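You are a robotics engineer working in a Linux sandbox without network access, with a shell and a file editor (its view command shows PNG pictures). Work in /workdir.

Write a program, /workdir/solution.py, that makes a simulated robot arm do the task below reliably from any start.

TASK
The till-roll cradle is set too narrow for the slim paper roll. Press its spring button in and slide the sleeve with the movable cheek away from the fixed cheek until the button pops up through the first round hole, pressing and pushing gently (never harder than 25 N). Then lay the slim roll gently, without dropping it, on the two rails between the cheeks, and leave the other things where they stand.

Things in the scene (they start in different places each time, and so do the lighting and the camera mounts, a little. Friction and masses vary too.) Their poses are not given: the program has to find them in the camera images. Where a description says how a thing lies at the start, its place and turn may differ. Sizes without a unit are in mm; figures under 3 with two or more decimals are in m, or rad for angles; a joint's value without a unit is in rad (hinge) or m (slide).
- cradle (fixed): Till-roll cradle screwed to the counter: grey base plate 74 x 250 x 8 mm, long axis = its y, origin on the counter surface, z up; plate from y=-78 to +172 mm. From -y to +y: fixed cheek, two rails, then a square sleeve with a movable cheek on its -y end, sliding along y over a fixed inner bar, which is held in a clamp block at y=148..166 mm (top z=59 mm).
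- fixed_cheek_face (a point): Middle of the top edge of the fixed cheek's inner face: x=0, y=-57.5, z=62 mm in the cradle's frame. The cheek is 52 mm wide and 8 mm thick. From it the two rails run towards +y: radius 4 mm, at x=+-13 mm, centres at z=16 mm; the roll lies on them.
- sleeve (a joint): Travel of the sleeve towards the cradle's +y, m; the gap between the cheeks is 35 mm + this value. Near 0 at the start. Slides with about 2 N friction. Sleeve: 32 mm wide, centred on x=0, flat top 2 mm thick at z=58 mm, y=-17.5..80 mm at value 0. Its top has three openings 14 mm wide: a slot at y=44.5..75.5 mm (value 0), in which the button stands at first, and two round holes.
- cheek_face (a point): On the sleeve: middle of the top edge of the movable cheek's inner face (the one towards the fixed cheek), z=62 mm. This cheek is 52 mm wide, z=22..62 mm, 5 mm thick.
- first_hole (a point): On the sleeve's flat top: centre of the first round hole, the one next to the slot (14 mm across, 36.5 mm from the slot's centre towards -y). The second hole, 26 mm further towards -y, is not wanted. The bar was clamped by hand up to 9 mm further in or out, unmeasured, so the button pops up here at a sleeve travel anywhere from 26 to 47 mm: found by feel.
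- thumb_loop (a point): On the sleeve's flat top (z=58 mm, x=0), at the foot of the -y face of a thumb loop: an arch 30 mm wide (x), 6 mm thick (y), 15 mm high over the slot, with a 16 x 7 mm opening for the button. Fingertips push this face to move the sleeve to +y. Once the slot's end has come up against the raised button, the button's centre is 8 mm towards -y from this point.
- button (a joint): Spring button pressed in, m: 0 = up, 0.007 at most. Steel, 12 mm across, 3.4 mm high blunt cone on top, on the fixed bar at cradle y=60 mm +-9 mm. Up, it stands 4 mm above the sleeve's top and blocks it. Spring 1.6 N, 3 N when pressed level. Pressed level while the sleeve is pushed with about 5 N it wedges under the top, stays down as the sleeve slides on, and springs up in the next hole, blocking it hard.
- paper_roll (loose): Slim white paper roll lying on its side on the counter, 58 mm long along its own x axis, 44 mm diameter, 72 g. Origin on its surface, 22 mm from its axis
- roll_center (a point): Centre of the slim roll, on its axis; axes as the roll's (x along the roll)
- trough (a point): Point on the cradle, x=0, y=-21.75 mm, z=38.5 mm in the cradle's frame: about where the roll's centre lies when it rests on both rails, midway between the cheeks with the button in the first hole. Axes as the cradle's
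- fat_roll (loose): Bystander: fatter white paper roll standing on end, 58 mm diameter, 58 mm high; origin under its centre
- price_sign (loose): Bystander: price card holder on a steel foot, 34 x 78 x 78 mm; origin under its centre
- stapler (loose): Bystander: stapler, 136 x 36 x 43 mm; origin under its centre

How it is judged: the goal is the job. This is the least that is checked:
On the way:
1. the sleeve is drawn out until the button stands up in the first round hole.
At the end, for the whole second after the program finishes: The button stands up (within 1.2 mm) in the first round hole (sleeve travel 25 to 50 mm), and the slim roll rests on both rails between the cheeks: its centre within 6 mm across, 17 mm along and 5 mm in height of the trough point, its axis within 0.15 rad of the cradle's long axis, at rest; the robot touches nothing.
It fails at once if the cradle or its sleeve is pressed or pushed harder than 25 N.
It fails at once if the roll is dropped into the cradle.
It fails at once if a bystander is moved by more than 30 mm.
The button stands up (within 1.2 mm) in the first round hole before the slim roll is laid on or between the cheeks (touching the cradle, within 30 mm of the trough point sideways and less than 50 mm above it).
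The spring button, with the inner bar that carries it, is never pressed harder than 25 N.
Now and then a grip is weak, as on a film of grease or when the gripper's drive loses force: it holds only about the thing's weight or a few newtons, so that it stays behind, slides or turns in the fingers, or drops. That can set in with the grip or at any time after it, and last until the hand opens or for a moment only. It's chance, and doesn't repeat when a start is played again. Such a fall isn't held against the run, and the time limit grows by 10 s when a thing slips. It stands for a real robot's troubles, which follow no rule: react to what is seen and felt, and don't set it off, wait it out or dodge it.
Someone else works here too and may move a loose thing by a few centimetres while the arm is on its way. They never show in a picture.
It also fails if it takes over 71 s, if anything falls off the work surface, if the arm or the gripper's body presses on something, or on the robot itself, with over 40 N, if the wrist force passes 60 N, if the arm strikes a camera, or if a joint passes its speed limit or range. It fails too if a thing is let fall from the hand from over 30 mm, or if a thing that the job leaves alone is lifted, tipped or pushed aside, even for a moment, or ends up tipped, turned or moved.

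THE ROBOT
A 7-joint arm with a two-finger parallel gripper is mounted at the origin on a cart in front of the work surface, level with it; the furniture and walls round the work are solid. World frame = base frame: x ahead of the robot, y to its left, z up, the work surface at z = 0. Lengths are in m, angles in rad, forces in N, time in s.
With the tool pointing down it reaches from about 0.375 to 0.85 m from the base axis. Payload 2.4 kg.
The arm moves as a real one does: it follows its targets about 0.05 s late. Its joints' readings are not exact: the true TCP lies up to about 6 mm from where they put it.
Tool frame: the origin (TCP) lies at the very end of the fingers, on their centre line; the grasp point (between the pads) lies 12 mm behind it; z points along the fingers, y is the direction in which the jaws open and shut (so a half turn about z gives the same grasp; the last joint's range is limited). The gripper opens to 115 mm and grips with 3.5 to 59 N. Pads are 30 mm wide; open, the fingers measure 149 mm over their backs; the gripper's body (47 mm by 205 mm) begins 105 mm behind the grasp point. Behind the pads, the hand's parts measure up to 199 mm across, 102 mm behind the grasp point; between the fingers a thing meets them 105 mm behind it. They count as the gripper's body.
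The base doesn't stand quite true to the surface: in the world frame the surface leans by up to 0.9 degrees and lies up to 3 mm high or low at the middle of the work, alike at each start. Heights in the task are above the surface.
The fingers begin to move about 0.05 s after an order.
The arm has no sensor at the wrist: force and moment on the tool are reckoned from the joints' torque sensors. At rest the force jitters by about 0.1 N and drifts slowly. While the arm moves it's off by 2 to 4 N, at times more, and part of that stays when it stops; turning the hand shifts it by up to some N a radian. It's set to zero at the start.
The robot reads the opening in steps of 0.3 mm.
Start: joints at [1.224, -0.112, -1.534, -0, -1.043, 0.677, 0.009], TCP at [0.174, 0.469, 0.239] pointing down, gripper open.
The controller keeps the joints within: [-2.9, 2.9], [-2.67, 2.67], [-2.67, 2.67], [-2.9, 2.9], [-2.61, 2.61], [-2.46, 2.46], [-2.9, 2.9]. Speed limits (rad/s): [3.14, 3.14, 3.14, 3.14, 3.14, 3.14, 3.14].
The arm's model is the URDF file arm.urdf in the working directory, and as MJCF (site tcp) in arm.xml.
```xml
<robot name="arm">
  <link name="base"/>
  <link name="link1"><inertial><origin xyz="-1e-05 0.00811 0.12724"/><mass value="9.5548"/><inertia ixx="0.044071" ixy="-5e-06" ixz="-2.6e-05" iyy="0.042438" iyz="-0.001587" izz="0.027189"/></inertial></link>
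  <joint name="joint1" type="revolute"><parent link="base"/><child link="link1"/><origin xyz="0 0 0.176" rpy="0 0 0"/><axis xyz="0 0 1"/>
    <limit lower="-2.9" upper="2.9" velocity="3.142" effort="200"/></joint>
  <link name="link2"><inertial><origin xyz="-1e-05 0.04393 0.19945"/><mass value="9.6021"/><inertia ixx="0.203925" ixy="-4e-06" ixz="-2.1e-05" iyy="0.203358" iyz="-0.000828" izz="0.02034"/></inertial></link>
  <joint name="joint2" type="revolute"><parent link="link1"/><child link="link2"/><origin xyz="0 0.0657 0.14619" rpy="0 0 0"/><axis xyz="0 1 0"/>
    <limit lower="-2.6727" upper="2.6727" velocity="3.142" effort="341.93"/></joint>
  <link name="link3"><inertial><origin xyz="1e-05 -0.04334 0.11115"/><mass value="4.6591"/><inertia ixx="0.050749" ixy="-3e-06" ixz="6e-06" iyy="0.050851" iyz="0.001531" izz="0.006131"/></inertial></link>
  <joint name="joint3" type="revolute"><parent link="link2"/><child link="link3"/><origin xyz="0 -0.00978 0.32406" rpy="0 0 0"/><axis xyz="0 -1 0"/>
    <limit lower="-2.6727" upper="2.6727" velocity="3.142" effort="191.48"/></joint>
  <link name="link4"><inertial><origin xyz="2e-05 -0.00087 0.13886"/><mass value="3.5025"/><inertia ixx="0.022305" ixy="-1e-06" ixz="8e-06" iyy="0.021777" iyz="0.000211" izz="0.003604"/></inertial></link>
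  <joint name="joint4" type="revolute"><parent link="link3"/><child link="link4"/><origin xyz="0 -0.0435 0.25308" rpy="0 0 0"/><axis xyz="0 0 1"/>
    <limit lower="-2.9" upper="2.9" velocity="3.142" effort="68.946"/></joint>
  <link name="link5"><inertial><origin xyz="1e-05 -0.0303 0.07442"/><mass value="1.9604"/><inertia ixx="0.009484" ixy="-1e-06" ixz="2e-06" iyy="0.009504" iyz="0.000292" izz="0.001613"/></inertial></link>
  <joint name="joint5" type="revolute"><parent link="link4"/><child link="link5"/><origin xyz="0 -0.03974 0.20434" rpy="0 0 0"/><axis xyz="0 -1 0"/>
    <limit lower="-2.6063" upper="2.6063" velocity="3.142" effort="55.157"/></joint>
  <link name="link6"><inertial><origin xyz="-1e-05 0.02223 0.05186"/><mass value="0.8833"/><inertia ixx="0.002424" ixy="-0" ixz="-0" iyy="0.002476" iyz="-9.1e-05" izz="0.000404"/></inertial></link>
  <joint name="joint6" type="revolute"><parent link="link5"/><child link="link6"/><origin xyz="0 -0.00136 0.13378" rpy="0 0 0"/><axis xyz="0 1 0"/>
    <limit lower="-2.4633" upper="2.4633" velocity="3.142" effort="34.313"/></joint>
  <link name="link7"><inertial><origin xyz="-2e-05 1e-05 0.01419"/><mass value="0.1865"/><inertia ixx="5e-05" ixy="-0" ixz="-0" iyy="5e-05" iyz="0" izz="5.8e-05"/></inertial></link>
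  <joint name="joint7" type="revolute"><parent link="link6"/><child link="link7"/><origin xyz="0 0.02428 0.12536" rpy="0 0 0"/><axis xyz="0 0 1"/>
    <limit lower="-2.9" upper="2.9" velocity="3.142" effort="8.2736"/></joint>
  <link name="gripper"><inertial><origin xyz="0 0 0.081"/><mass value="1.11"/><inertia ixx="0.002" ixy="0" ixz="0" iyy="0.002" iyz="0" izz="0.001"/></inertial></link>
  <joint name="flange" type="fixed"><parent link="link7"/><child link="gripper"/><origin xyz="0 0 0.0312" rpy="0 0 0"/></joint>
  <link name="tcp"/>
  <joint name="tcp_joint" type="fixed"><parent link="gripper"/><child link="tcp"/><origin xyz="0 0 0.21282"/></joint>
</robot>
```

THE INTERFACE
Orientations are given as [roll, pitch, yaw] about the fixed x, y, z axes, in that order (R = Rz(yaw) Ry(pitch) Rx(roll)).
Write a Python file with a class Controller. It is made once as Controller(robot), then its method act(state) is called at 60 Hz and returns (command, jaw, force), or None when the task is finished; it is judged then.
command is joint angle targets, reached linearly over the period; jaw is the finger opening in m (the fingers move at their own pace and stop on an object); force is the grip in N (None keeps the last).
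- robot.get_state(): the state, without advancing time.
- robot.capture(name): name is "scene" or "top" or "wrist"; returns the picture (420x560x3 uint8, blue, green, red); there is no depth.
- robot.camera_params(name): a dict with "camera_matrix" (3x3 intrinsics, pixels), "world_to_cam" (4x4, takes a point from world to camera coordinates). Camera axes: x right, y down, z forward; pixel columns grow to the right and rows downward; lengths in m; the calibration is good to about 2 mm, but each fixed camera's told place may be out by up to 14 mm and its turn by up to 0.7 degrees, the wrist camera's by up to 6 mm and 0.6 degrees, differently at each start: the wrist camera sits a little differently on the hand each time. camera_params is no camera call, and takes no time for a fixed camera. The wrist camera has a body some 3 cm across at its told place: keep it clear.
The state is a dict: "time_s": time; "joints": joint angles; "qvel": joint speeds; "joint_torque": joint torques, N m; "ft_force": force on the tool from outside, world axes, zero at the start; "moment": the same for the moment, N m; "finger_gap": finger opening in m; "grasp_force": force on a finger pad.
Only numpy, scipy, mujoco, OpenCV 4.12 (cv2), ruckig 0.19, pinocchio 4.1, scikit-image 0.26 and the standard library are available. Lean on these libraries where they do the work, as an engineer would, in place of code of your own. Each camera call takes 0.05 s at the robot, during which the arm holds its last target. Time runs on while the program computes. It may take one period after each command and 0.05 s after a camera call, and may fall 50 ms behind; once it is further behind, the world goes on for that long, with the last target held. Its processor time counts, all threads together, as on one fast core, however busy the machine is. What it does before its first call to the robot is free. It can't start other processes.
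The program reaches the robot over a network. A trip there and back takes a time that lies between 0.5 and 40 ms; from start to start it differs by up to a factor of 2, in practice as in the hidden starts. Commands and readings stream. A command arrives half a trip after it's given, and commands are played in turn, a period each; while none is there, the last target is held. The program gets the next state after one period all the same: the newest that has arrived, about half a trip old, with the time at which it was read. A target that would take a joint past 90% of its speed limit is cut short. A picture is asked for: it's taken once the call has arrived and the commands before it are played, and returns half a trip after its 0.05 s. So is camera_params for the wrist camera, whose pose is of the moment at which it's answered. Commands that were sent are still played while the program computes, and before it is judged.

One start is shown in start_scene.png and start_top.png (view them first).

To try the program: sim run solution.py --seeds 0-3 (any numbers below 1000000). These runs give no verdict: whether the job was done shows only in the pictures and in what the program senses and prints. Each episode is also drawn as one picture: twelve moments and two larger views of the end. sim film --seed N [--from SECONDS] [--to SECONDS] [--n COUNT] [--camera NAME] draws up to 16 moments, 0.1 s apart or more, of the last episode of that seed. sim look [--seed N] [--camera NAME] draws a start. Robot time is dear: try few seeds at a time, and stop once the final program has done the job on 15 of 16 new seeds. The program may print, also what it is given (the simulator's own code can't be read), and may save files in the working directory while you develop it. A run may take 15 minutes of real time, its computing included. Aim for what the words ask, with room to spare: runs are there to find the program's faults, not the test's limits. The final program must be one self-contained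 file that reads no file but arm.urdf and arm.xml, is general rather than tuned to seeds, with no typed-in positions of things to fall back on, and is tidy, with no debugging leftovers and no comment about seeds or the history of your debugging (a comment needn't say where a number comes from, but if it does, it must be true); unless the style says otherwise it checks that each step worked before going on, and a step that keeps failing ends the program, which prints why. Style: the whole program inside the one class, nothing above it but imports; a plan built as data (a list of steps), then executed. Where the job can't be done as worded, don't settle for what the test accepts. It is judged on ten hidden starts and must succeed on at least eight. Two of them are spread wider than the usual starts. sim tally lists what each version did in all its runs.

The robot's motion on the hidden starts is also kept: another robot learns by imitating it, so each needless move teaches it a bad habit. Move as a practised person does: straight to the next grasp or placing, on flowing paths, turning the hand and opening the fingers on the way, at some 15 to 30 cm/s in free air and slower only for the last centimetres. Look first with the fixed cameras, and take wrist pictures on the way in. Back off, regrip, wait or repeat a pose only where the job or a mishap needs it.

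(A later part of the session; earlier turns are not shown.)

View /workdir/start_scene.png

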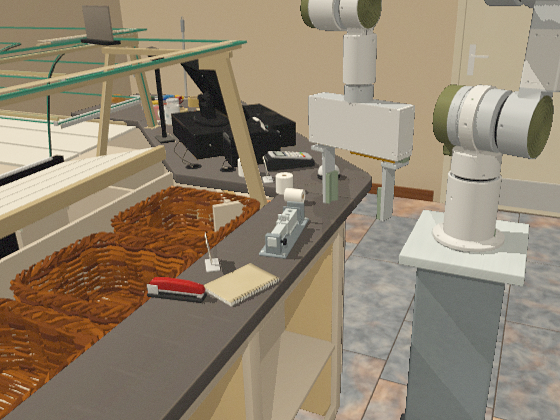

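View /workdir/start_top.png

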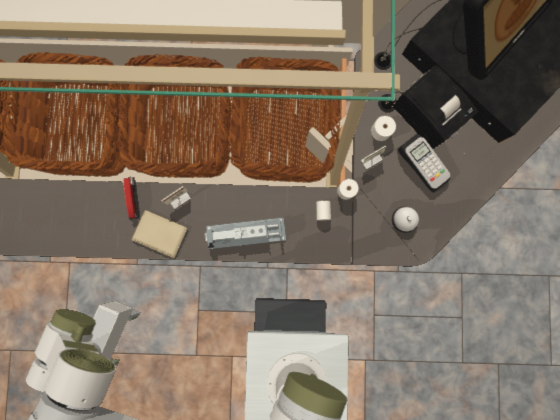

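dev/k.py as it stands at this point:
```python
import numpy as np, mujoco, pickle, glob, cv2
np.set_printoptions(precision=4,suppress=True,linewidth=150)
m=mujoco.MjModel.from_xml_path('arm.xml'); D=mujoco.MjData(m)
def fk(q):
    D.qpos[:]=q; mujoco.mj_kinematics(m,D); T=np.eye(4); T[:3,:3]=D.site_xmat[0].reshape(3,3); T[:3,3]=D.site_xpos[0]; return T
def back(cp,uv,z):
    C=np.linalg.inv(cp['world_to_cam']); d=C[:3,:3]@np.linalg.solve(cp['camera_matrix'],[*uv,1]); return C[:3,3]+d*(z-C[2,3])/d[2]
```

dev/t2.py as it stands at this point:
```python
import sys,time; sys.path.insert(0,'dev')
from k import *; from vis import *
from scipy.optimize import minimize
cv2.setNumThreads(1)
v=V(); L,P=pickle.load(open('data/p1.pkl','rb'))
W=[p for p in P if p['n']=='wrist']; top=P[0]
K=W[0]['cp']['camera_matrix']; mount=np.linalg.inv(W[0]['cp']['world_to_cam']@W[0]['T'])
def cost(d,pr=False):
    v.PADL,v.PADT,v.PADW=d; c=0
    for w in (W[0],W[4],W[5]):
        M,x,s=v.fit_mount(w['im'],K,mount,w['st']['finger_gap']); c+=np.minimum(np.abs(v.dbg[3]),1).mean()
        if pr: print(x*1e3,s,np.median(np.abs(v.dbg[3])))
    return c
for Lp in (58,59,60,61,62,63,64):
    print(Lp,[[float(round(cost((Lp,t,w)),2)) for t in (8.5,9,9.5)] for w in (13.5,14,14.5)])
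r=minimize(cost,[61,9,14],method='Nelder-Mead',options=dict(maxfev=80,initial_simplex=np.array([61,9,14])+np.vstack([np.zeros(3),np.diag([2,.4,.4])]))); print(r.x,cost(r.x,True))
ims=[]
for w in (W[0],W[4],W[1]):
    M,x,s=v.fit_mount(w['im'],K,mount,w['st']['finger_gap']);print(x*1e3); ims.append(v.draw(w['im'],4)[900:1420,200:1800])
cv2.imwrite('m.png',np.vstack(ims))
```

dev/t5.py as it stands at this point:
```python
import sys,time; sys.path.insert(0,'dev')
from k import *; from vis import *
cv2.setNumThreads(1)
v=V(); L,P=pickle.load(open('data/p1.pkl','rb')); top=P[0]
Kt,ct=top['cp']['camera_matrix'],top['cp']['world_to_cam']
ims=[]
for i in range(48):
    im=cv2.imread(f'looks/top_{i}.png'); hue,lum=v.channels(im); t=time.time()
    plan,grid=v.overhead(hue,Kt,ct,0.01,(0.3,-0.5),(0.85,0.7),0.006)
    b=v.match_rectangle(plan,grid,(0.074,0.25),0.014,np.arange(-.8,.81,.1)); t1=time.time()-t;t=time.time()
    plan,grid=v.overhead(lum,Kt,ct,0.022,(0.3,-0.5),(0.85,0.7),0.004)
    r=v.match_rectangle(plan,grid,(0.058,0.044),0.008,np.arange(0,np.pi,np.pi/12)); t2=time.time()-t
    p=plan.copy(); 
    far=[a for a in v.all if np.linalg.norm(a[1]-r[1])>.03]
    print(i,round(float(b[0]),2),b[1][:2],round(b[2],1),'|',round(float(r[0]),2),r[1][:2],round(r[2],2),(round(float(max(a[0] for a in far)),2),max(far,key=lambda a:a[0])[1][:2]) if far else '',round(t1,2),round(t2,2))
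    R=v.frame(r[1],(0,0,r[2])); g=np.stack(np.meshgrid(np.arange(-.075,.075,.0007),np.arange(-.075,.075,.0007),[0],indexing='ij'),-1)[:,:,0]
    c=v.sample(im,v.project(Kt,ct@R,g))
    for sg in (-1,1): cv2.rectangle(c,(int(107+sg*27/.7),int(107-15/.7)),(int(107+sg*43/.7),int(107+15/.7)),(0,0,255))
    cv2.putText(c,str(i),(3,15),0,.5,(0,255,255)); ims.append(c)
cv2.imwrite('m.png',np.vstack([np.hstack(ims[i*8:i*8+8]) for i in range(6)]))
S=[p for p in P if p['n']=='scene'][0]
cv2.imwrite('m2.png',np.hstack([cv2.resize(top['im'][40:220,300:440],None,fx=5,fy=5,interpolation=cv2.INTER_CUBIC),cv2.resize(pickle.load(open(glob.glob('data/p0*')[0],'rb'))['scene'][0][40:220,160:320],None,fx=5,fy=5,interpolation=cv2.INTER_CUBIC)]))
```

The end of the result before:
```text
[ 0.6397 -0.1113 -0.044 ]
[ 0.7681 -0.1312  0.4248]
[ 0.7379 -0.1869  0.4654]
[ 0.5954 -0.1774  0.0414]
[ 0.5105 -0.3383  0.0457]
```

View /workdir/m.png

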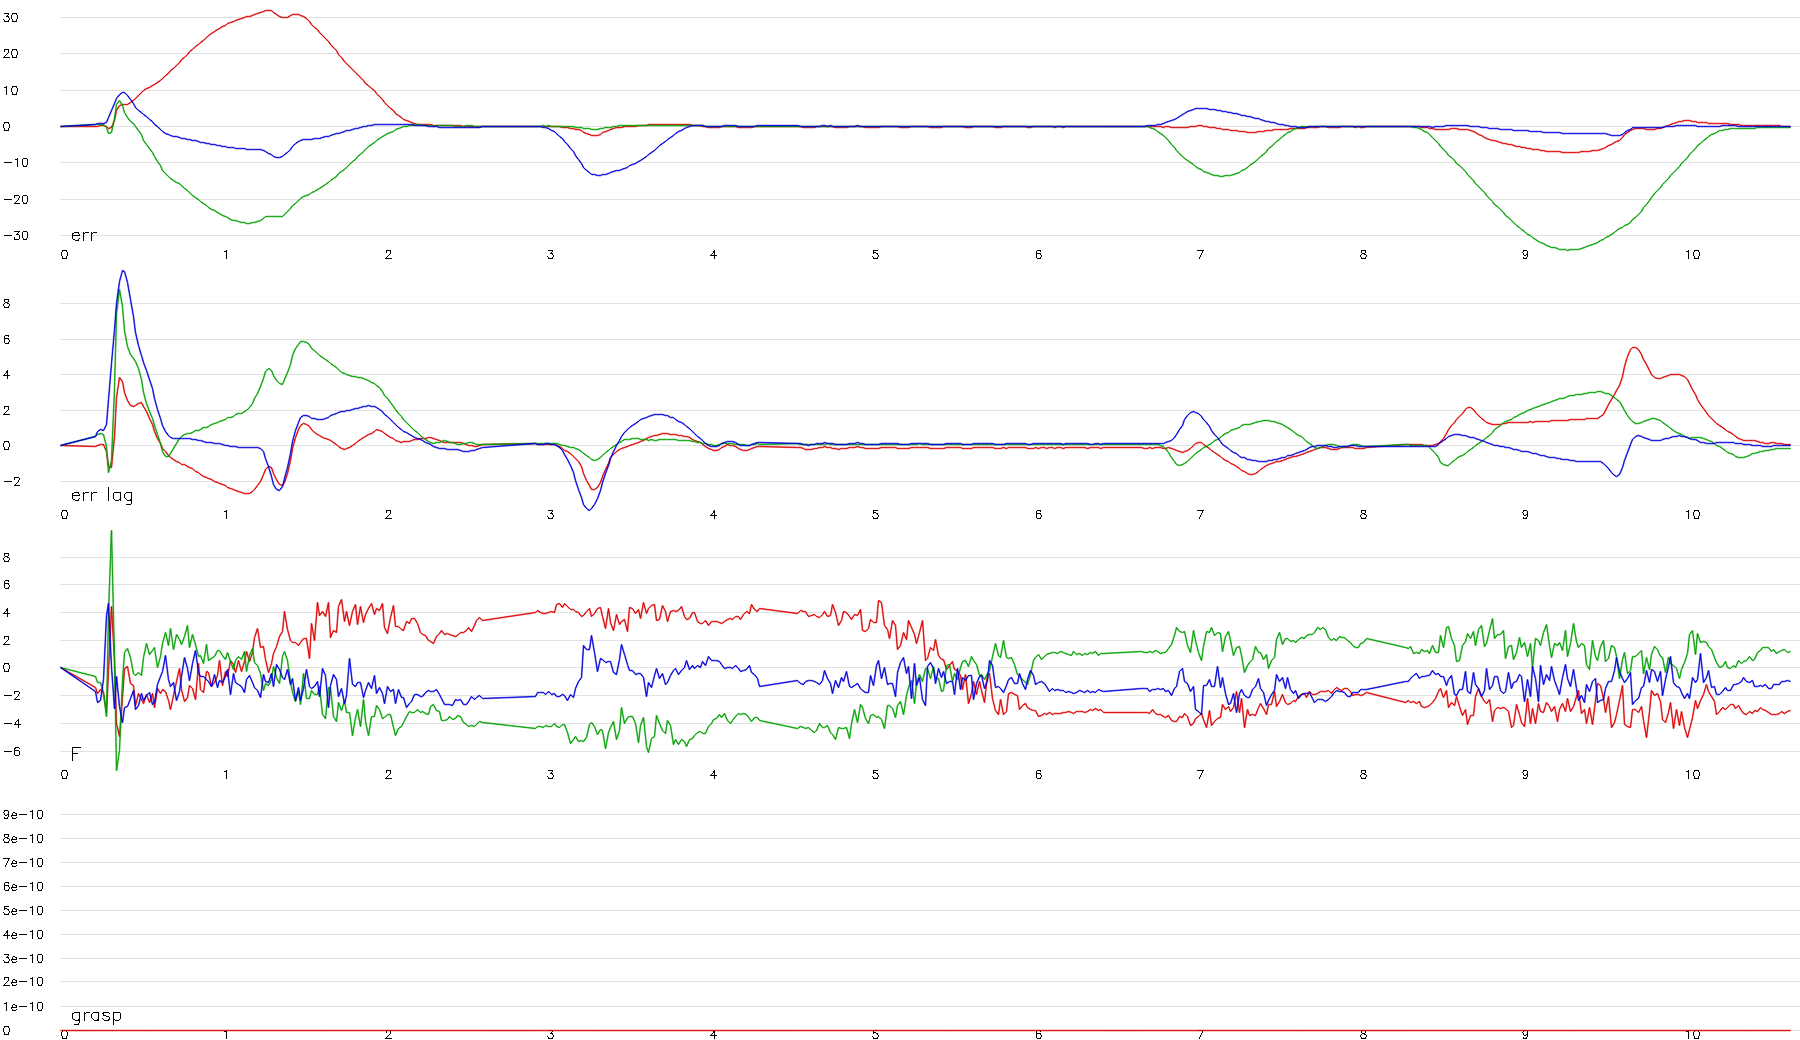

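```bash
cd /workdir; cat > solution.py <<'E'
import cv2
import mujoco
import numpy as np
from ruckig import ControlInterface, InputParameter, OutputParameter, Result, Ruckig
from scipy.spatial.transform import Rotation


class Controller:
    """Widens the till-roll cradle to its first hole, then lays the slim roll on its rails.

    A hand pose is (x, y, z, yaw, tilt about world x, tilt about world y). Steps are generators
    that yield once per control period and return None, or the reason why they failed.
    """

    DT = 1 / 60
    FAST = 0.26                                      # speed in free air
    METRIC = np.array([1, 1, 1, 0.15, 0.3, 0.3])     # path length per unit of each pose entry
    WORK_AREA = ((0.32, -0.5), (0.82, 0.6))          # x, y corners searched in the top picture
    CLEAR_Z = 0.1                                    # fingertip height for crossing the counter
    POST = np.array([[0.655, -0.113, 0.0], [0.775, -0.125, 0.44]])  # keep-out: the display's leg

    # Cradle, in its own frame; y values are for sleeve travel 0.
    PLATE_Y, FIXED_CHEEK_Y, MOVING_CHEEK_Y, LOOP_Y = 0.047, -0.0575, -0.0225, 0.0585
    TOP_Z, PUSH_Z, TROUGH_Z = 0.058, 0.0655, 0.0385
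    SLOT_TO_HOLE = 0.028                             # travel from the slot's stop to the hole's
    HOLE_TRAVEL = (0.024, 0.05)

    ROLL_RADIUS, ROLL_LENGTH = 0.022, 0.058
    TIP_HALF = 0.0157                                # TCP to the back of a shut finger
    GRIP_DEPTH = 0.012                               # fingertips beyond the roll's axis
    OPENING, GRIP = 0.054, 25.0
    BLOCKED, TOO_HARD = 4.8, 19.0                    # summed contact force on the fingers

    COUNTER, STEEL, PAINT, PAD, UNSURE = range(5)    # the first four in order of greenness

    def __init__(self, robot):
        cv2.setNumThreads(1)
        self.model = mujoco.MjModel.from_xml_path("arm.xml")
        self.data = mujoco.MjData(self.model)
        self.robot = robot
        self.jaw, self.force = 0.115, self.GRIP
        self.state = self.joints = self.pose = None
        self.mount = self.wrist_matrix = None        # wrist camera on the hand
        self.top_shift = np.zeros(3)                 # wrist camera's word minus top camera's
        self.cradle, self.travel = None, 0.0
        self.roll = self.held = None                 # roll's frame in the world, and in the hand
        self.plan = [
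            # name, action, step to go back to if it fails, tries
            ("survey", self.survey, "survey", 3),
            ("reach cradle", self.reach_cradle, "reach cradle", 3),
            ("take up slack", self.take_up_slack, "reach cradle", 3),
            ("press button", self.press_button, "reach cradle", 3),
            ("slide sleeve", self.slide_sleeve, "reach cradle", 3),
            ("reach roll", self.reach_roll, "reach roll", 5),
            ("grip roll", self.grip_roll, "reach roll", 4),
            ("carry roll", self.carry_roll, "reach roll", 4),
            ("lay roll", self.lay_roll, "reach roll", 3),
            ("check result", self.check_result, "reach roll", 3),
        ]
        self.run = self.execute()

    def act(self, state):
        self.state = state
        if self.joints is None:
            self.joints = np.array(state["joints"])
            self.pose = self.pose_of(self.tcp(), -np.pi)
        try:
            next(self.run)
        except StopIteration:
            return None
        return self.joints, self.jaw, self.force

    def execute(self):
        names = [step[0] for step in self.plan]
        failures = dict.fromkeys(names, 0)
        index = 0
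        while index < len(self.plan):
            name, action, go_back_to, tries = self.plan[index]
            fault = yield from action()
            if fault is None:
                index += 1
                continue
            failures[name] += 1
            print(f"{self.state['time_s']:.1f} s, {name}: {fault}")
            if failures[name] == tries:
                print(f"Giving up: '{name}' failed {tries} times.")
                return
            index = names.index(go_back_to)
        print(f"Done: sleeve at {1000 * self.travel:.1f} mm, roll on the rails.")

    # ---------------------------------------------------------------- steps: the sleeve

    def survey(self):
        """Find cradle and roll from above, and the wrist camera's true seat from the pads."""
        yield from self.wait(0.1)
        top = self.picture("top")
        self.cradle = self.spot_cradle(top)
        if self.cradle is None:
            return "no cradle in the top picture"
        self.roll = self.spot_roll(top, *self.WORK_AREA)
        if not self.calibrate_wrist():
            return "finger pads not found in the wrist picture"

    def reach_cradle(self):
        """Shut the fingers on the way to the thumb loop and measure the cradle from above it."""
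        self.jaw = 0.0
        hover = self.push_pose(self.travel - 0.008, self.CLEAR_Z + 0.015)
        yield from self.follow(self.way_out() + [(hover, self.FAST)])
        yield from self.settle()
        sigma = [0.02, 0.02, 0.006, 0.012, 0.012, 0.02, 0.01]
        cradle, travel, support = self.fit_cradle(self.picture("wrist"), self.cradle, sigma, 48)
        if support < 0.6:
            return "cradle not recognised in the wrist picture"
        self.top_shift += cradle[:3, 3] - self.cradle[:3, 3]
        self.cradle, self.travel = cradle, travel

    def take_up_slack(self):
        """Push the loop until the raised button stops the sleeve."""
        start = self.travel
        route = [(self.push_pose(start - 0.005, self.PUSH_Z + 0.015), 0.12),
                 (self.push_pose(start - 0.005, self.PUSH_Z), 0.05),
                 (self.push_pose(start - 0.002, self.PUSH_Z), 0.025),
                 (self.push_pose(self.HOLE_TRAVEL[1], self.PUSH_Z), 0.013)]
        stopped = yield from self.follow(route, lambda: self.touch() > self.BLOCKED)
        travel, height = self.pushed()
        if not stopped:
            return "the button never stopped the sleeve"
        if travel < start - 0.004 or height > self.PUSH_Z + 0.004:
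            return "the fingers met something before the loop"
        self.travel = travel

    def press_button(self):
        """Ease the push, which would jam the button, and press it level with the sleeve's top."""
        if self.travel > self.HOLE_TRAVEL[0]:
            return None
        eased = self.travel - 0.0025
        yield from self.follow([(self.push_pose(eased, self.PUSH_Z), 0.04)])
        yield from self.wait(0.8, lambda: self.touch() < 3)
        landed = yield from self.follow([(self.push_pose(eased, self.TOP_Z - 0.007), 0.011)],
                                        lambda: self.touch() > self.BLOCKED)
        error = self.pushed()[1] - self.TOP_Z
        if not landed or abs(error) > 0.0045:
            return "the fingers did not land on the sleeve's top"
        self.cradle[2, 3] += error
        self.mount[2, 3] -= error

    def slide_sleeve(self):
        """Push the button under the top, rise clear of the hole, and go on until it blocks."""
        start = self.travel
        if start > self.HOLE_TRAVEL[0]:
            return None
        hole = start + self.SLOT_TO_HOLE
        route = [(self.push_pose(start - 0.001, self.TOP_Z - 0.0003), 0.015),
                 (self.push_pose(start + 0.009, self.TOP_Z - 0.0003), 0.013),
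                 (self.push_pose(start + 0.015, self.PUSH_Z), 0.022),
                 (self.push_pose(hole - 0.006, self.PUSH_Z), 0.02),
                 (self.push_pose(hole + 0.006, self.PUSH_Z), 0.01)]

        def blocked():
            at_hole = self.pushed()[0] > hole - 0.004
            return self.touch() > (self.BLOCKED if at_hole else self.TOO_HARD)

        stopped = yield from self.follow(route, blocked)
        self.travel = self.pushed()[0]
        if not stopped or abs(self.travel - hole) > 0.004:
            return f"no stop at the first hole (sleeve moved {1000 * (self.travel - start):.0f} mm)"

    # ---------------------------------------------------------------- steps: the roll

    def reach_roll(self):
        """Go above the roll, opening the fingers, and measure where it lies now."""
        seen = self.spot_roll(self.picture("top"), *self.WORK_AREA)
        if seen is not None:
            self.roll = seen
        if self.roll is None:
            return "no slim roll in the top picture"
        guess = self.roll.copy()
        guess[:3, 3] += self.top_shift

        def open_when_clear():
            if self.height() > 0.082:
                self.jaw = self.OPENING

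        yield from self.follow(self.crossing(self.way_out(), self.grip_poses(guess, self.CLEAR_Z)),
                               open_when_clear)
        yield from self.settle()
        centre = guess[:2, 3]
        self.roll = self.spot_roll(self.picture("wrist"), centre - 0.09, centre + 0.09)
        if self.roll is None:
            return "the roll is not under the hand"

    def grip_roll(self):
        """Come down round the roll and grip it across its middle."""
        grip = min(self.grip_poses(self.roll), key=lambda p: abs(p[3] - self.pose[3]))
        route = [(self.raised(grip, 0.065), 0.18), (self.raised(grip, 0.045), 0.12), (grip, 0.07)]
        if (yield from self.follow(route, lambda: self.touch() > 1.0)):
            return "a finger met something on the way down"
        yield from self.settle(0.002)
        self.jaw = 0.0
        yield from self.wait(1.0, lambda: self.state["grasp_force"] > 0.8 * self.GRIP)
        if not self.holding() or self.state["grasp_force"] < 0.5 * self.GRIP:
            yield from self.let_go()
            return "no firm grip"
        self.held = self.frame((0, 0, -self.GRIP_DEPTH))

    def carry_roll(self):
        """Bring the roll above the gap, and measure it against the cheeks."""
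        lift = [(self.raised(self.pose, self.CLEAR_Z - self.height()), self.FAST)]
        hovers = [self.raised(p, 0.062) for p in self.lay_poses()]
        if (yield from self.follow(self.crossing(lift, hovers), lambda: not self.holding())):
            return "the roll slipped out"
        yield from self.settle()
        view = self.picture("wrist")
        self.held, support = self.fit_held_roll(view)
        sigma = [0.002, 0.002, 0.0005, 0.002, 0.002, 0.003, 0.001]
        cradle, travel, support = self.fit_cradle(view, self.cradle, sigma)
        if support > 0.6:
            self.cradle, self.travel = cradle, travel

    def lay_roll(self):
        """Lower the roll between the cheeks until the rails take it."""
        rest = min(self.lay_poses(), key=lambda p: abs(p[3] - self.pose[3]))
        route = [(self.raised(rest, 0.053), 0.04), (self.raised(rest, 0.038), 0.03),
                 (self.raised(rest, 0.006), 0.05), (self.raised(rest, -0.003), 0.014)]
        lifts = [self.state["ft_force"][2]] * 10

        def landed():
            lifts.append(self.state["ft_force"][2])
            return np.mean(lifts[-3:]) - np.median(lifts) > 4.0

        yield from self.follow(route, landed)
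        short = self.tcp()[2, 3] - rest[2]
        yield from self.let_go()

    def check_result(self):
        """Withdraw and see that the roll lies on the rails."""
        yield from self.follow(self.way_out())
        yield from self.settle()
        view = self.picture("wrist")

    def let_go(self):
        self.jaw, self.held = self.OPENING + 0.004, None
        yield from self.wait(0.6, lambda: self.state["finger_gap"] > self.OPENING - 0.002)

    # ---------------------------------------------------------------- hand poses and routes

    def push_pose(self, travel, z):
        """Shut fingers with their back on the loop's face when the sleeve is at this travel."""
        place = self.frame((0, self.LOOP_Y + travel - self.TIP_HALF, z), (0, np.pi, 0))
        return self.pose_of(self.cradle @ place, -np.pi)

    def pushed(self):
        """Sleeve travel and fingertip height that the hand's measured place stands for."""
        _, y, z = self.apply(np.linalg.inv(self.cradle), self.tcp()[:3, 3])
        return y + self.TIP_HALF - self.LOOP_Y, z

    def surface(self, xy):
        """Height of the counter, taken as the plane the cradle stands on."""
        if self.cradle is None:
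            return 0.0
        normal, origin = self.cradle[:3, 2], self.cradle[:3, 3]
        return origin[2] - (np.asarray(xy) - origin[:2]) @ normal[:2] / normal[2]

    def height(self):
        place = self.tcp()[:3, 3]
        return place[2] - self.surface(place[:2])

    def trough(self):
        middle = (self.FIXED_CHEEK_Y + self.MOVING_CHEEK_Y + self.travel) / 2
        return self.cradle @ self.frame((0, middle, self.TROUGH_Z), (0, 0, np.pi / 2))

    def hand_poses(self, roll, held):
        """The hand poses, half a turn apart, that put the held roll there within joint 7's range."""
        poses = []
        for flip in ((np.pi, 0, 0), (0, np.pi, 0)):
            hand = roll @ self.frame((0, 0, 0), flip) @ np.linalg.inv(held)
            neutral = np.arctan2(hand[1, 3], hand[0, 3]) - np.pi
            poses.append(self.pose_of(hand, neutral))
        return [p for p in poses if abs(p[3] - neutral) < 2.7]

    def grip_poses(self, roll, height=None):
        poses = self.hand_poses(roll, self.frame((0, 0, -self.GRIP_DEPTH)))
        if height is None:
            return poses
        return [self.raised(p, self.surface(p[:2]) + height - p[2]) for p in poses]

    def lay_poses(self):
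        return self.hand_poses(self.trough(), self.held)

    @staticmethod
    def raised(pose, dz):
        return pose + (0, 0, dz, 0, 0, 0)

    def way_out(self):
        """Legs that take the hand up to crossing height, first off the loop if it leans on it."""
        if self.height() > self.CLEAR_Z - 0.01:
            return []
        start, legs = self.pose, []
        if self.jaw == 0 and self.touch() > 0.5:
            travel, z = self.pushed()
            start = self.push_pose(travel - 0.007, z + 0.004)
            legs = [(start, 0.05)]
        return legs + [(self.raised(start, self.surface(start[:2]) + self.CLEAR_Z - start[2]), self.FAST)]

    def crossing(self, lead, goals):
        """The shortest route over the lead legs to one of the goals that keeps off the post."""
        start = lead[-1][0] if lead else self.pose
        rig = np.array([(x, y, z) for x in (-0.024, 0.024) for y in (-0.103, 0, 0.103) for z in (-0.117, -0.2)]
                       + [(0, -0.045, 0), (0, 0.045, 0), self.mount[:3, 3] - (0.02, 0, 0)]) * (1, -1, -1)
        post = np.linspace(*self.POST, 40)
        options = []
        for goal in goals:
            for bow in (0.0, 0.04, 0.08):
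                via = (start + goal) / 2 - (bow, 0, 0, 0, 0, 0)
                poses = np.vstack([np.linspace(start, via, 8), np.linspace(via, goal, 8)])
                turns = Rotation.from_euler("z", poses[:, 3:4]).as_matrix()
                points = (rig @ turns.transpose(0, 2, 1) + poses[:, None, :3]).reshape(-1, 1, 3)
                room = np.linalg.norm(points - post, axis=2).min(1).reshape(len(poses), -1).min(1)
                turn = abs(goal[3] - start[3])
                cost = 0.1 * turn + bow + 2 * np.maximum(0.05 - room, 0).sum()
                options.append((cost, [(via, self.FAST)] * bool(bow) + [(goal, self.FAST)]))
        return lead + min(options, key=lambda option: option[0])[1]

    # ---------------------------------------------------------------- motion and feel

    def follow(self, legs, until=None):
        """Flow through legs of (pose, top speed), corners rounded; True if `until` cut it short."""
        if not legs:
            return False
        path, marks = self.rounded([self.pose] + [pose for pose, _ in legs])
        along = np.r_[0, np.cumsum(np.linalg.norm(np.diff(path, axis=0) * self.METRIC, axis=1))]
        ends, speeds = along[marks], np.array([speed for _, speed in legs])
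        starts = np.r_[0, ends[:-1]]
        timer, now, then = Ruckig(1, self.DT), InputParameter(1), OutputParameter(1)
        now.current_position, now.target_position = [0.0], [along[-1]]
        now.max_acceleration, now.max_jerk = [0.9], [7.0]
        stopped, result = False, Result.Working
        while result == Result.Working:
            s, v = now.current_position[0], now.current_velocity[0]
            if not stopped and until is not None and until():
                if v < 0.06:
                    return True
                stopped, now.control_interface = True, ControlInterface.Velocity
                now.max_acceleration, now.max_jerk = [1.5], [30.0]
            braking = np.sqrt(speeds ** 2 + 0.9 * np.maximum(starts - s - 0.06 * v, 0))
            now.max_velocity = [braking[ends >= min(s, ends[-1])].min()]
            result = timer.update(now, then)
            then.pass_to_input(now)
            self.command(np.array([np.interp(then.new_position[0], along, c) for c in path.T]))
            yield
        return stopped

    def rounded(self, points):
        """Polyline with parabolic corners, and the index at which each leg ends."""
        path, marks = [points[0]], []
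        u = np.linspace(0, 1, 21)[:, None]
        for a, b, c in zip(points, points[1:], points[2:]):
            before, after = (np.linalg.norm((p - b) * self.METRIC) + 1e-9 for p in (a, c))
            cut_in = min(0.5 * before, 0.04 + max(0.0, 0.5 * min(before, after) - 0.05))
            cut_out = min(0.5 * after, 2 * cut_in)
            cut_in = min(cut_in, 2 * cut_out)
            enter, leave = b + (a - b) * cut_in / before, b + (c - b) * cut_out / after
            marks.append(len(path) + 10)
            path.extend((1 - u) ** 2 * enter + 2 * u * (1 - u) * b + u ** 2 * leave)
        return np.array(path + [points[-1]]), marks + [len(path)]

    def wait(self, seconds, until=None):
        for _ in range(round(seconds / self.DT)):
            if until is not None and until():
                return
            yield

    def settle(self, tolerance=0.001):
        """Let the lagging arm arrive."""
        yield from self.wait(0.4, lambda: np.linalg.norm(self.tcp()[:3, 3] - self.pose[:3]) < tolerance
                             and np.abs(self.state["qvel"]).max() < 0.03)

    def touch(self):
        """Contact force on both fingers together; the pad reading is their mean."""
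        return 2 * self.state["grasp_force"]

    def holding(self):
        return abs(self.state["finger_gap"] - 2 * self.ROLL_RADIUS) < 0.005

    def command(self, pose):
        """Joint targets for a hand pose, by damped least squares from the last targets."""
        turn = Rotation.from_rotvec((*pose[4:], 0)) * Rotation.from_euler("xz", (np.pi, pose[3]))
        joints, jacobian = self.joints.copy(), np.zeros((6, 7))
        for _ in range(3):
            hand = self.tcp(joints)
            mujoco.mj_comPos(self.model, self.data)
            mujoco.mj_jacSite(self.model, self.data, jacobian[:3], jacobian[3:], 0)
            error = np.r_[pose[:3] - hand[:3, 3], cv2.Rodrigues(turn.as_matrix() @ hand[:3, :3].T)[0][:, 0]]
            joints += jacobian.T @ np.linalg.solve(jacobian @ jacobian.T + 1e-5 * np.eye(6), error)
        self.pose, self.joints = pose, joints

    def tcp(self, joints=None):
        """Tool frame for the given joints, or for the measured ones."""
        self.data.qpos[:] = self.state["joints"] if joints is None else joints
        mujoco.mj_kinematics(self.model, self.data)
        hand = self.frame(self.data.site_xpos[0])
        hand[:3, :3] = self.data.site_xmat[0].reshape(3, 3)
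        return hand

    @staticmethod
    def pose_of(hand, near_yaw):
        tilt = Rotation.align_vectors(-hand[:3, 2], (0, 0, 1))[0]
        x_axis = tilt.inv().apply(hand[:3, 0])
        yaw = near_yaw + (np.arctan2(x_axis[1], x_axis[0]) - near_yaw + np.pi) % (2 * np.pi) - np.pi
        return np.r_[hand[:3, 3], yaw, tilt.as_rotvec()[:2]]

    @staticmethod
    def frame(place, turn=(0, 0, 0)):
        matrix = np.eye(4)
        matrix[:3, :3], matrix[:3, 3] = cv2.Rodrigues(np.array(turn, float))[0], place
        return matrix

    @staticmethod
    def apply(matrix, points):
        return points @ matrix[:3, :3].T + matrix[:3, 3]

    # ---------------------------------------------------------------- finding things in pictures

    def picture(self, name):
        """A view: log brightness, log green-to-red ratio (which shadows leave alone), and camera."""
        image = self.robot.capture(name)
        self.state = self.robot.get_state()
        log = cv2.GaussianBlur(cv2.log(image.astype(np.float32) + 8), (0, 0), 0.7)
        view = {"light": log[..., 0].copy(), "hue": log[..., 1] - log[..., 2], "wrist": name == "wrist"}
        if view["wrist"] and self.mount is not None:
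            return dict(view, matrix=self.wrist_matrix, camera=np.linalg.inv(self.tcp() @ self.mount))
        told = self.robot.camera_params(name)
        return dict(view, matrix=told["camera_matrix"], camera=told["world_to_cam"])

    def calibrate_wrist(self):
        """Fit the wrist camera's place on the hand to the outline of the two pads."""
        view = self.picture("wrist")
        told = np.linalg.inv(view["camera"] @ self.tcp())
        points, inward, _ = self.box_outline(self.hand_boxes(), told[:3, 3], self.PAD, 0.002)

        def seat(x):
            return np.linalg.inv(told @ self.frame(x[:3], x[3:]))

        x, support = self.fit(view["hue"], 0.06, view["matrix"], seat, lambda x: (points, inward, 0),
                              np.zeros(6), [0.004] * 3 + [0.006] * 3, 20)
        if support > 0.6:
            self.mount, self.wrist_matrix = np.linalg.inv(seat(x)), view["matrix"]
        return support > 0.6

    def spot_cradle(self, view):
        yaws = np.arange(-0.9, 0.91, 0.12)
        (place, yaw), = self.rectangles(view, "hue", 0.01, *self.WORK_AREA, (0.074, 0.25), 0.007, yaws, 1)
        guess = self.frame((*place, 0), (0, 0, yaw)) @ self.frame((0, -self.PLATE_Y, 0))
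        cradle, _, support = self.fit_cradle(view, guess, [0.01, 0.01, 1e-4, 1e-4, 1e-4, 0.1, 1e-4])
        return cradle if support > 0.6 else None

    def spot_roll(self, view, low, high):
        """The best of the bright patches whose outline is that of the slim roll lying on its side."""
        def level(xy):
            return (self.surface(xy) if view["wrist"] else 0.0) + self.ROLL_RADIUS

        size, yaws = (self.ROLL_LENGTH, 2 * self.ROLL_RADIUS), np.arange(10) * np.pi / 10
        sigma = [0.01, 0.01, 0.002, 1e-4, 1e-4, 0.3]
        fits = [self.fit_roll(view, self.frame((*place, level(place)), (0, 0, yaw)), sigma) for place, yaw
                in self.rectangles(view, "light", level(np.add(low, high) / 2), low, high, size, 0.004, yaws, 3)]
        roll, support = max(fits, key=lambda fit: fit[1])
        return roll if support > 0.7 else None

    def fit_held_roll(self, view):
        """The roll's frame in the hand, where it can only slide over the pads or turn between them."""
        hand = self.tcp()
        roll, support = self.fit_roll(view, hand @ self.held, [0.005, 5e-4, 0.004, 1e-4, 0.08, 0.005])
        return np.linalg.inv(hand) @ roll, support

    def fit_cradle(self, view, guess, sigma, shift=0):
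        def seen(x):
            return view["camera"] @ guess @ self.frame(x[:3], x[3:6])

        def outline(x):
            eye = np.linalg.inv(seen(x))[:3, 3]
            points, inward, slides = self.box_outline(self.cradle_boxes(x[6]), eye, self.PAINT, 0.004)
            keep = self.in_sight(view, self.apply(seen(x), points), self.held is not None)
            return points[keep], inward[keep], np.outer(slides[keep], (0, 1, 0))

        x, support = self.fit(view["hue"], 0.04, view["matrix"], seen, outline,
                              [0] * 6 + [self.travel], sigma, shift)
        return guess @ self.frame(x[:3], x[3:6]), x[6], support

    def fit_roll(self, view, guess, sigma):
        def seen(x):
            return view["camera"] @ guess @ self.frame(x[:3], x[3:])

        def outline(x):
            points, inward = self.roll_outline(np.linalg.inv(seen(x))[:3, 3])
            keep = self.in_sight(view, self.apply(seen(x), points))
            return points[keep], inward[keep], 0

        x, support = self.fit(view["light"], 0.25, view["matrix"], seen, outline, np.zeros(6), sigma)
        return guess @ self.frame(x[:3], x[3:]), support

    def rectangles(self, view, channel, z, low, high, size, cell, yaws, count):
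        """Places and yaws where the view, laid flat at height z, best matches a raised rectangle."""
        grid = np.stack(np.meshgrid(*map(np.arange, low, high, (cell, cell)), [z], indexing="ij"), -1)[:, :, 0]
        flat = self.sample(view[channel], self.project(view["matrix"], view["camera"], grid))
        reach = int(np.hypot(*size) / 2 / cell) + 3
        x, y = np.mgrid[-reach:reach + 1, -reach:reach + 1]
        scores = []
        for yaw in yaws:
            c, s = np.cos(yaw), np.sin(yaw)
            outside = np.maximum(abs(c * x + s * y) - size[0] / 2 / cell, abs(c * y - s * x) - size[1] / 2 / cell)
            mask, shape = np.float32(outside < 2), np.float32(np.clip(0.5 - outside, 0, 1))
            shape = (shape - shape.sum() / mask.sum()) * mask
            match, total, squares = (cv2.filter2D(a, -1, k) for a, k in ((flat, shape), (flat, mask), (flat ** 2, mask)))
            scores.append(match / np.sqrt(np.maximum(squares - total ** 2 / mask.sum(), 0.02) * (shape ** 2).sum()))
        best, found = np.max(scores, 0), []
        for _ in range(count):
            i, j = np.unravel_index(best.argmax(), best.shape)
            found.append((grid[i, j, :2], yaws[np.argmax([score[i, j] for score in scores])]))
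            best[np.linalg.norm(grid - grid[i, j], axis=2) < min(size) / 2] = -1
        return found

    def fit(self, image, step, matrix, seen, outline, start, sigma, shift=0):
        """Move a model's outline onto the edges where the image rises inwards by about `step`.

        seen(x) is the model's frame in the camera's. outline(x) gives its edge points, their inward
        directions, and how they move with the last parameter. start and sigma are the prior; shift
        is how many pixels off it may be. Returns x and the share of the outline that lies on edges.
        """
        start, sigma = np.array(start, float), np.array(sigma)
        x = start.copy()
        for reach in (8, 4, 2):
            points, inward, slides = outline(x)
            if len(points) < 20:
                return x, 0.0
            last = x[-1]

            def pixels(x, nudge=0.0):
                return self.project(matrix, seen(x), points + slides * (x[-1] - last) + nudge * inward)

            at = pixels(x)
            normal = pixels(x, 1e-4) - at
            normal /= np.linalg.norm(normal, axis=1, keepdims=True)
            if shift:
                steps = np.arange(-shift, shift + 1, 2.0)
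                moves = np.stack(np.meshgrid(steps, steps), -1).reshape(-1, 1, 2)
                inner, outer = (self.sample(image, (at + d * normal)[::2] + moves) for d in (3, -3))
                at, shift = at + moves[np.clip(inner - outer, -step, step).sum(1).argmax()], 0
            edge, strong = self.edges(image, step, at, normal, reach)

            def error(x):
                return ((pixels(x) - edge) * normal).sum(1)

            miss, prior, move = error(x), (x - start) / sigma, np.zeros(len(x))
            slope = np.stack([(error(x + 0.01 * d) - miss) / 0.01 for d in np.diag(sigma)], 1)
            for scale in reach * np.array([8, 1, 0.5, 0.25, 0.25, 0.25]):
                weighted = slope.T * (0.25 * strong / (1 + ((miss + slope @ move) / scale) ** 2) ** 2)
                move = -np.linalg.solve(weighted @ slope + np.eye(len(x)), weighted @ miss + prior)
            x = x + move * sigma
        return x, np.mean(strong & (np.abs(error(x)) < 1.2))

    def edges(self, image, step, pixels, normal, reach):
        """Sub-pixel place of the strongest rise along each normal, and whether it is strong enough."""
        offsets = np.arange(-reach - 1, reach + 1.1, 0.5)
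        line = pixels[:, None] + offsets[:, None] * normal[:, None]
        tangent = (normal[:, ::-1] * (1, -1))[:, None]
        profile = np.mean([self.sample(image, line + k * tangent) for k in (-1, 0, 1)], 0)
        rise, offsets = profile[:, 4:] - profile[:, :-4], offsets[2:-2]
        best = (np.minimum(rise, 3 * step) * (1 - 0.4 * (offsets / reach) ** 2)).argmax(1)
        near = np.abs(offsets - offsets[best, None]) <= 1.5
        peak = (rise * near).max(1)
        weight = (np.maximum(rise - 0.5 * peak[:, None], 0) + 1e-9) * near
        return pixels + (weight @ offsets / weight.sum(1))[:, None] * normal, peak > 0.4 * step

    def project(self, matrix, seen, points):
        rays = self.apply(seen, points) @ matrix.T
        return rays[..., :2] / rays[..., 2:]

    @staticmethod
    def sample(image, pixels):
        return cv2.remap(image, pixels.astype(np.float32), None, cv2.INTER_LINEAR, borderMode=cv2.BORDER_REPLICATE)

    # ---------------------------------------------------------------- shapes, as the cameras see them

    def cradle_boxes(self, travel):
        """Boxes of (low corner, high corner, material, moves with the sleeve), in mm."""
        s = 1000 * travel
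        return [((-37, -78, 0), (37, 172, 8), self.PAINT, 0),                   # base plate
                ((-26, -65.5, 8), (26, -57.5, 62), self.PAINT, 0),              # fixed cheek
                ((-20, 148, 8), (20, 166, 59), self.PAINT, 0),                  # clamp block
                ((-26, s - 22.5, 22), (26, s - 17.5, 62), self.PAINT, 1),       # movable cheek
                ((-16, s - 17.5, 26), (16, s + 80, 58), self.STEEL, 1),         # sleeve
                ((-15, s + 58.5, 58), (15, s + 64.5, 73), self.STEEL, 1),       # thumb loop
                ((-12, s + 80, 30), (12, 148, 54), self.STEEL, 0),              # inner bar
                ((-12, 166, 30), (12, 182, 54), self.UNSURE, 0),                # its free end
                ((-40, 146, 32), (-20, 168, 54), self.UNSURE, 0),               # clamp knob
                ((-17, -57.5, 12), (-9, 60, 20), self.UNSURE, 0),               # rails
                ((9, -57.5, 12), (17, 60, 20), self.UNSURE, 0)]

    def hand_boxes(self):
        g = 500 * self.state["finger_gap"]
        return [((-14.1, g, -61.5), (14.1, g + 9, 0), self.PAD, 0),
                ((-14.1, -g - 9, -61.5), (14.1, -g, 0), self.PAD, 0),
                ((-15, g + 9, -115), (15, g + 16, 0), self.STEEL, 0),
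                ((-15, -g - 16, -115), (15, -g - 9, 0), self.STEEL, 0),
                ((-19, -103, -200), (24, 103, -117), self.UNSURE, 0)]

    def in_sight(self, view, points, with_roll=False):
        """Which points, given in the camera's frame, are in the picture and not behind the hand."""
        pixels = self.project(view["matrix"], np.eye(4), points)
        keep = ((pixels > 5) & (pixels < np.array(view["hue"].shape[::-1]) - 5)).all(1)
        if view["wrist"]:
            boxes = self.hand_boxes()
            if with_roll:
                centre = 1000 * self.held[:3, 3]
                boxes.append((centre - (30, 22, 22), centre + (30, 22, 22), self.UNSURE, 0))
            boxes = [(np.subtract(low, 1.5), np.add(high, 1.5), *rest) for low, high, *rest in boxes]
            keep &= self.cast(boxes, self.mount[:3, 3], self.apply(self.mount, points))[1] > 1.15
        return keep

    def cast(self, boxes, eye, points):
        """Material first met by each ray from the eye, and how far off (1 = at the ray's point)."""
        scale = 1 / (points - eye + 1e-12)[:, None]
        a, b = ((np.array([box[i] for box in boxes]) / 1000 - eye) * scale for i in (0, 1))
        enter = np.minimum(a, b).max(2)
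        enter[enter > np.maximum(a, b).min(2)] = np.inf
        material = np.array([box[2] for box in boxes])[enter.argmin(1)]
        return np.where(np.isfinite(enter.min(1)), material, self.COUNTER), enter.min(1)

    def box_outline(self, boxes, eye, material, spacing):
        """Points on the visible box edges that part this material from a less green one."""
        rows = []
        for low, high, kind, slides in boxes:
            corners = np.array([low, high]) / 1000
            for axis in range(3 * (kind != self.UNSURE)):
                run = np.arange(corners[0, axis] + 0.002, corners[1, axis] - 0.0015, spacing)
                edge = np.empty((4, len(run), 5))
                edge[..., axis], edge[..., 3], edge[..., 4] = run, axis, slides
                edge[..., (axis + 1) % 3] = corners[[0, 0, 1, 1], axis - 2, None]
                edge[..., (axis + 2) % 3] = corners[[0, 1, 0, 1], axis - 1, None]
                rows.append(edge.reshape(-1, 5))
        rows = np.vstack(rows)
        rows = rows[self.cast(boxes, eye, rows[:, :3])[1] > 0.999]
        points, along = rows[:, :3], np.eye(3)[rows[:, 3].astype(int)]
        side = np.cross(along, points - eye)
        side /= np.linalg.norm(side, axis=1, keepdims=True)
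        kinds = np.array([self.cast(boxes, eye, points + d * side)[0] for d in (-0.002, -1e-4, 1e-4, 0.002)])
        keep = (kinds[0] == kinds[1]) & (kinds[1] != kinds[2]) & (kinds[2] == kinds[3]) & (kinds.max(0) == material)
        return points[keep], (side * np.sign(kinds[2] - kinds[1])[:, None])[keep], rows[keep, 4]

    def roll_outline(self, eye):
        """Points on the roll's silhouette, and their inward directions, in the roll's frame."""
        radius, half = self.ROLL_RADIUS, self.ROLL_LENGTH / 2
        axis = np.array([1.0, 0, 0])

        def radial(angles):
            return np.c_[0 * angles, np.cos(angles), np.sin(angles)]

        facing, spread = np.arctan2(eye[2], eye[1]), np.arccos(radius / np.hypot(*eye[1:]))
        run = np.linspace(0.003 - half, half - 0.003, 16)[:, None] * axis
        points = [run + radius * side for side in radial(facing + np.array([-spread, spread]))]
        along = [np.tile(axis, (32, 1))]
        for end in (-1, 1):
            sweep = np.arcsin(np.linspace(-0.85, 0.85, 16))
            rim = radial(facing + np.pi * (end * eye[0] > half) + sweep)
            points.append(end * half * axis + radius * rim)
            along.append(np.cross(axis, rim))
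        points = np.vstack(points)
        side = np.cross(np.vstack(along), points - eye)
        side *= -np.sign((side * points).sum(1, keepdims=True))
        return points, side / np.linalg.norm(side, axis=1, keepdims=True)
E
cat > dev/wrap.py <<'E'


Base = Controller
import pickle, time
class Controller(Base):
    """development wrapper: logs states, pictures and fits"""
    def __init__(s, robot):
        s.log=[]; s.pics=[]; s.tag=''; s.fits=[]
        class R:
            def capture(_, n):
                im=robot.capture(n); s.pics.append(dict(n=n,im=im,tag=s.tag)); return im
            def camera_params(_, n): return robot.camera_params(n)
            def get_state(_): return robot.get_state()
        Base.__init__(s,R())
        def tagged(name,f):
            def g():
                s.tag=name; r=yield from f()
                s.notes.append((name,round(s.state['time_s'],2),round(s.travel*1e3,1),None if s.mount is None else np.round(s.mount[:3,3]*1e3,1)))
                return r
            return g
        s.notes=[]
        s.plan=[(p[0],tagged(p[0],p[1]),*p[2:]) for p in s.plan]
    def picture(s,n):
        v=Base.picture(s,n)
        cp=lambda a:None if a is None else np.array(a)
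        s.pics[-1].update(st=s.state,matrix=v['matrix'],camera=v['camera'],**{k:cp(getattr(s,k)) for k in ('mount','cradle','travel','held','roll','top_shift')})
        return v
    def fit(s,image,step,matrix,seen,outline,start,sigma,shift=0):
        x,su=Base.fit(s,image,step,matrix,seen,outline,start,sigma,shift)
        s.fits.append((len(s.pics)-1,x,su,s._e)); return x,su
    def edges(s,*a):
        r=Base.edges(s,*a); s._e=(a[2],r[0],r[1]); return r
    def act(s,st):
        r=Base.act(s,st)
        s.log.append(dict(st,p=s.pose.copy(),x=s.tcp(st['joints'])[:3,3].copy(),tag=s.tag,q=s.joints.copy(),jaw=s.jaw))
        if r is None:
            f=f'data/run_{time.time_ns()}.pkl'; pickle.dump(dict(log=s.log,pics=s.pics,fits=s.fits,cradle=s.cradle,notes=s.notes),open(f,'wb')); print(f)
        return r
E
cat > dev/mk.sh <<'E'
cat solution.py dev/wrap.py $1 > dev/dbg.py
E
cat > dev/off.py <<'E'
import sys,time; sys.path[:0]=['dev','.']
from k import *
from solution import Controller
def view(c,im,matrix,camera,wrist):
    log = cv2.GaussianBlur(cv2.log(im.astype(np.float32) + 8), (0, 0), 0.7)
    return {"light": log[..., 0].copy(), "hue": log[..., 1] - log[..., 2], "wrist": wrist,'matrix':matrix,'camera':camera}
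E
cat > dev/t6.py <<'E'
from off import *
L,P=pickle.load(open('data/p1.pkl','rb')); top=P[0]
Kt,ct=top['cp']['camera_matrix'],top['cp']['world_to_cam']
c=Controller(None)
f0=c.fit; sup=[]
def f(*a):
    r=f0(*a); sup.append(round(float(r[1]),2)); return r
c.fit=f
for i in range(48):
    sup.clear(); v=view(c,cv2.imread(f'looks/top_{i}.png'),Kt,ct,False); t=time.time()
    C=c.spot_cradle(v); t1=time.time(); R=c.spot_roll(v,*c.WORK_AREA); print(i,C[:2,3],R[:3,3] if R is not None else None,sup,round(t1-t,3),round(time.time()-t1,3))
E
python3 dev/t6.py
```

```text
0 [0.4983 0.1382] [ 0.4149 -0.2468  0.0219] [0.97, 1.0, 0.75, 0.58] 0.08 0.078
Traceback (most recent call last):
  File "/workdir/dev/t6.py", line 11, in <module>
    C=c.spot_cradle(v); t1=time.time(); R=c.spot_roll(v,*c.WORK_AREA); print(i,C[:2,3],R[:3,3] if R is not None else None,sup,round(t1-t,3),round(time.time()-t1,3))
                                                                               ~^^^^^^
TypeError: 'NoneType' object is not subscriptable
```

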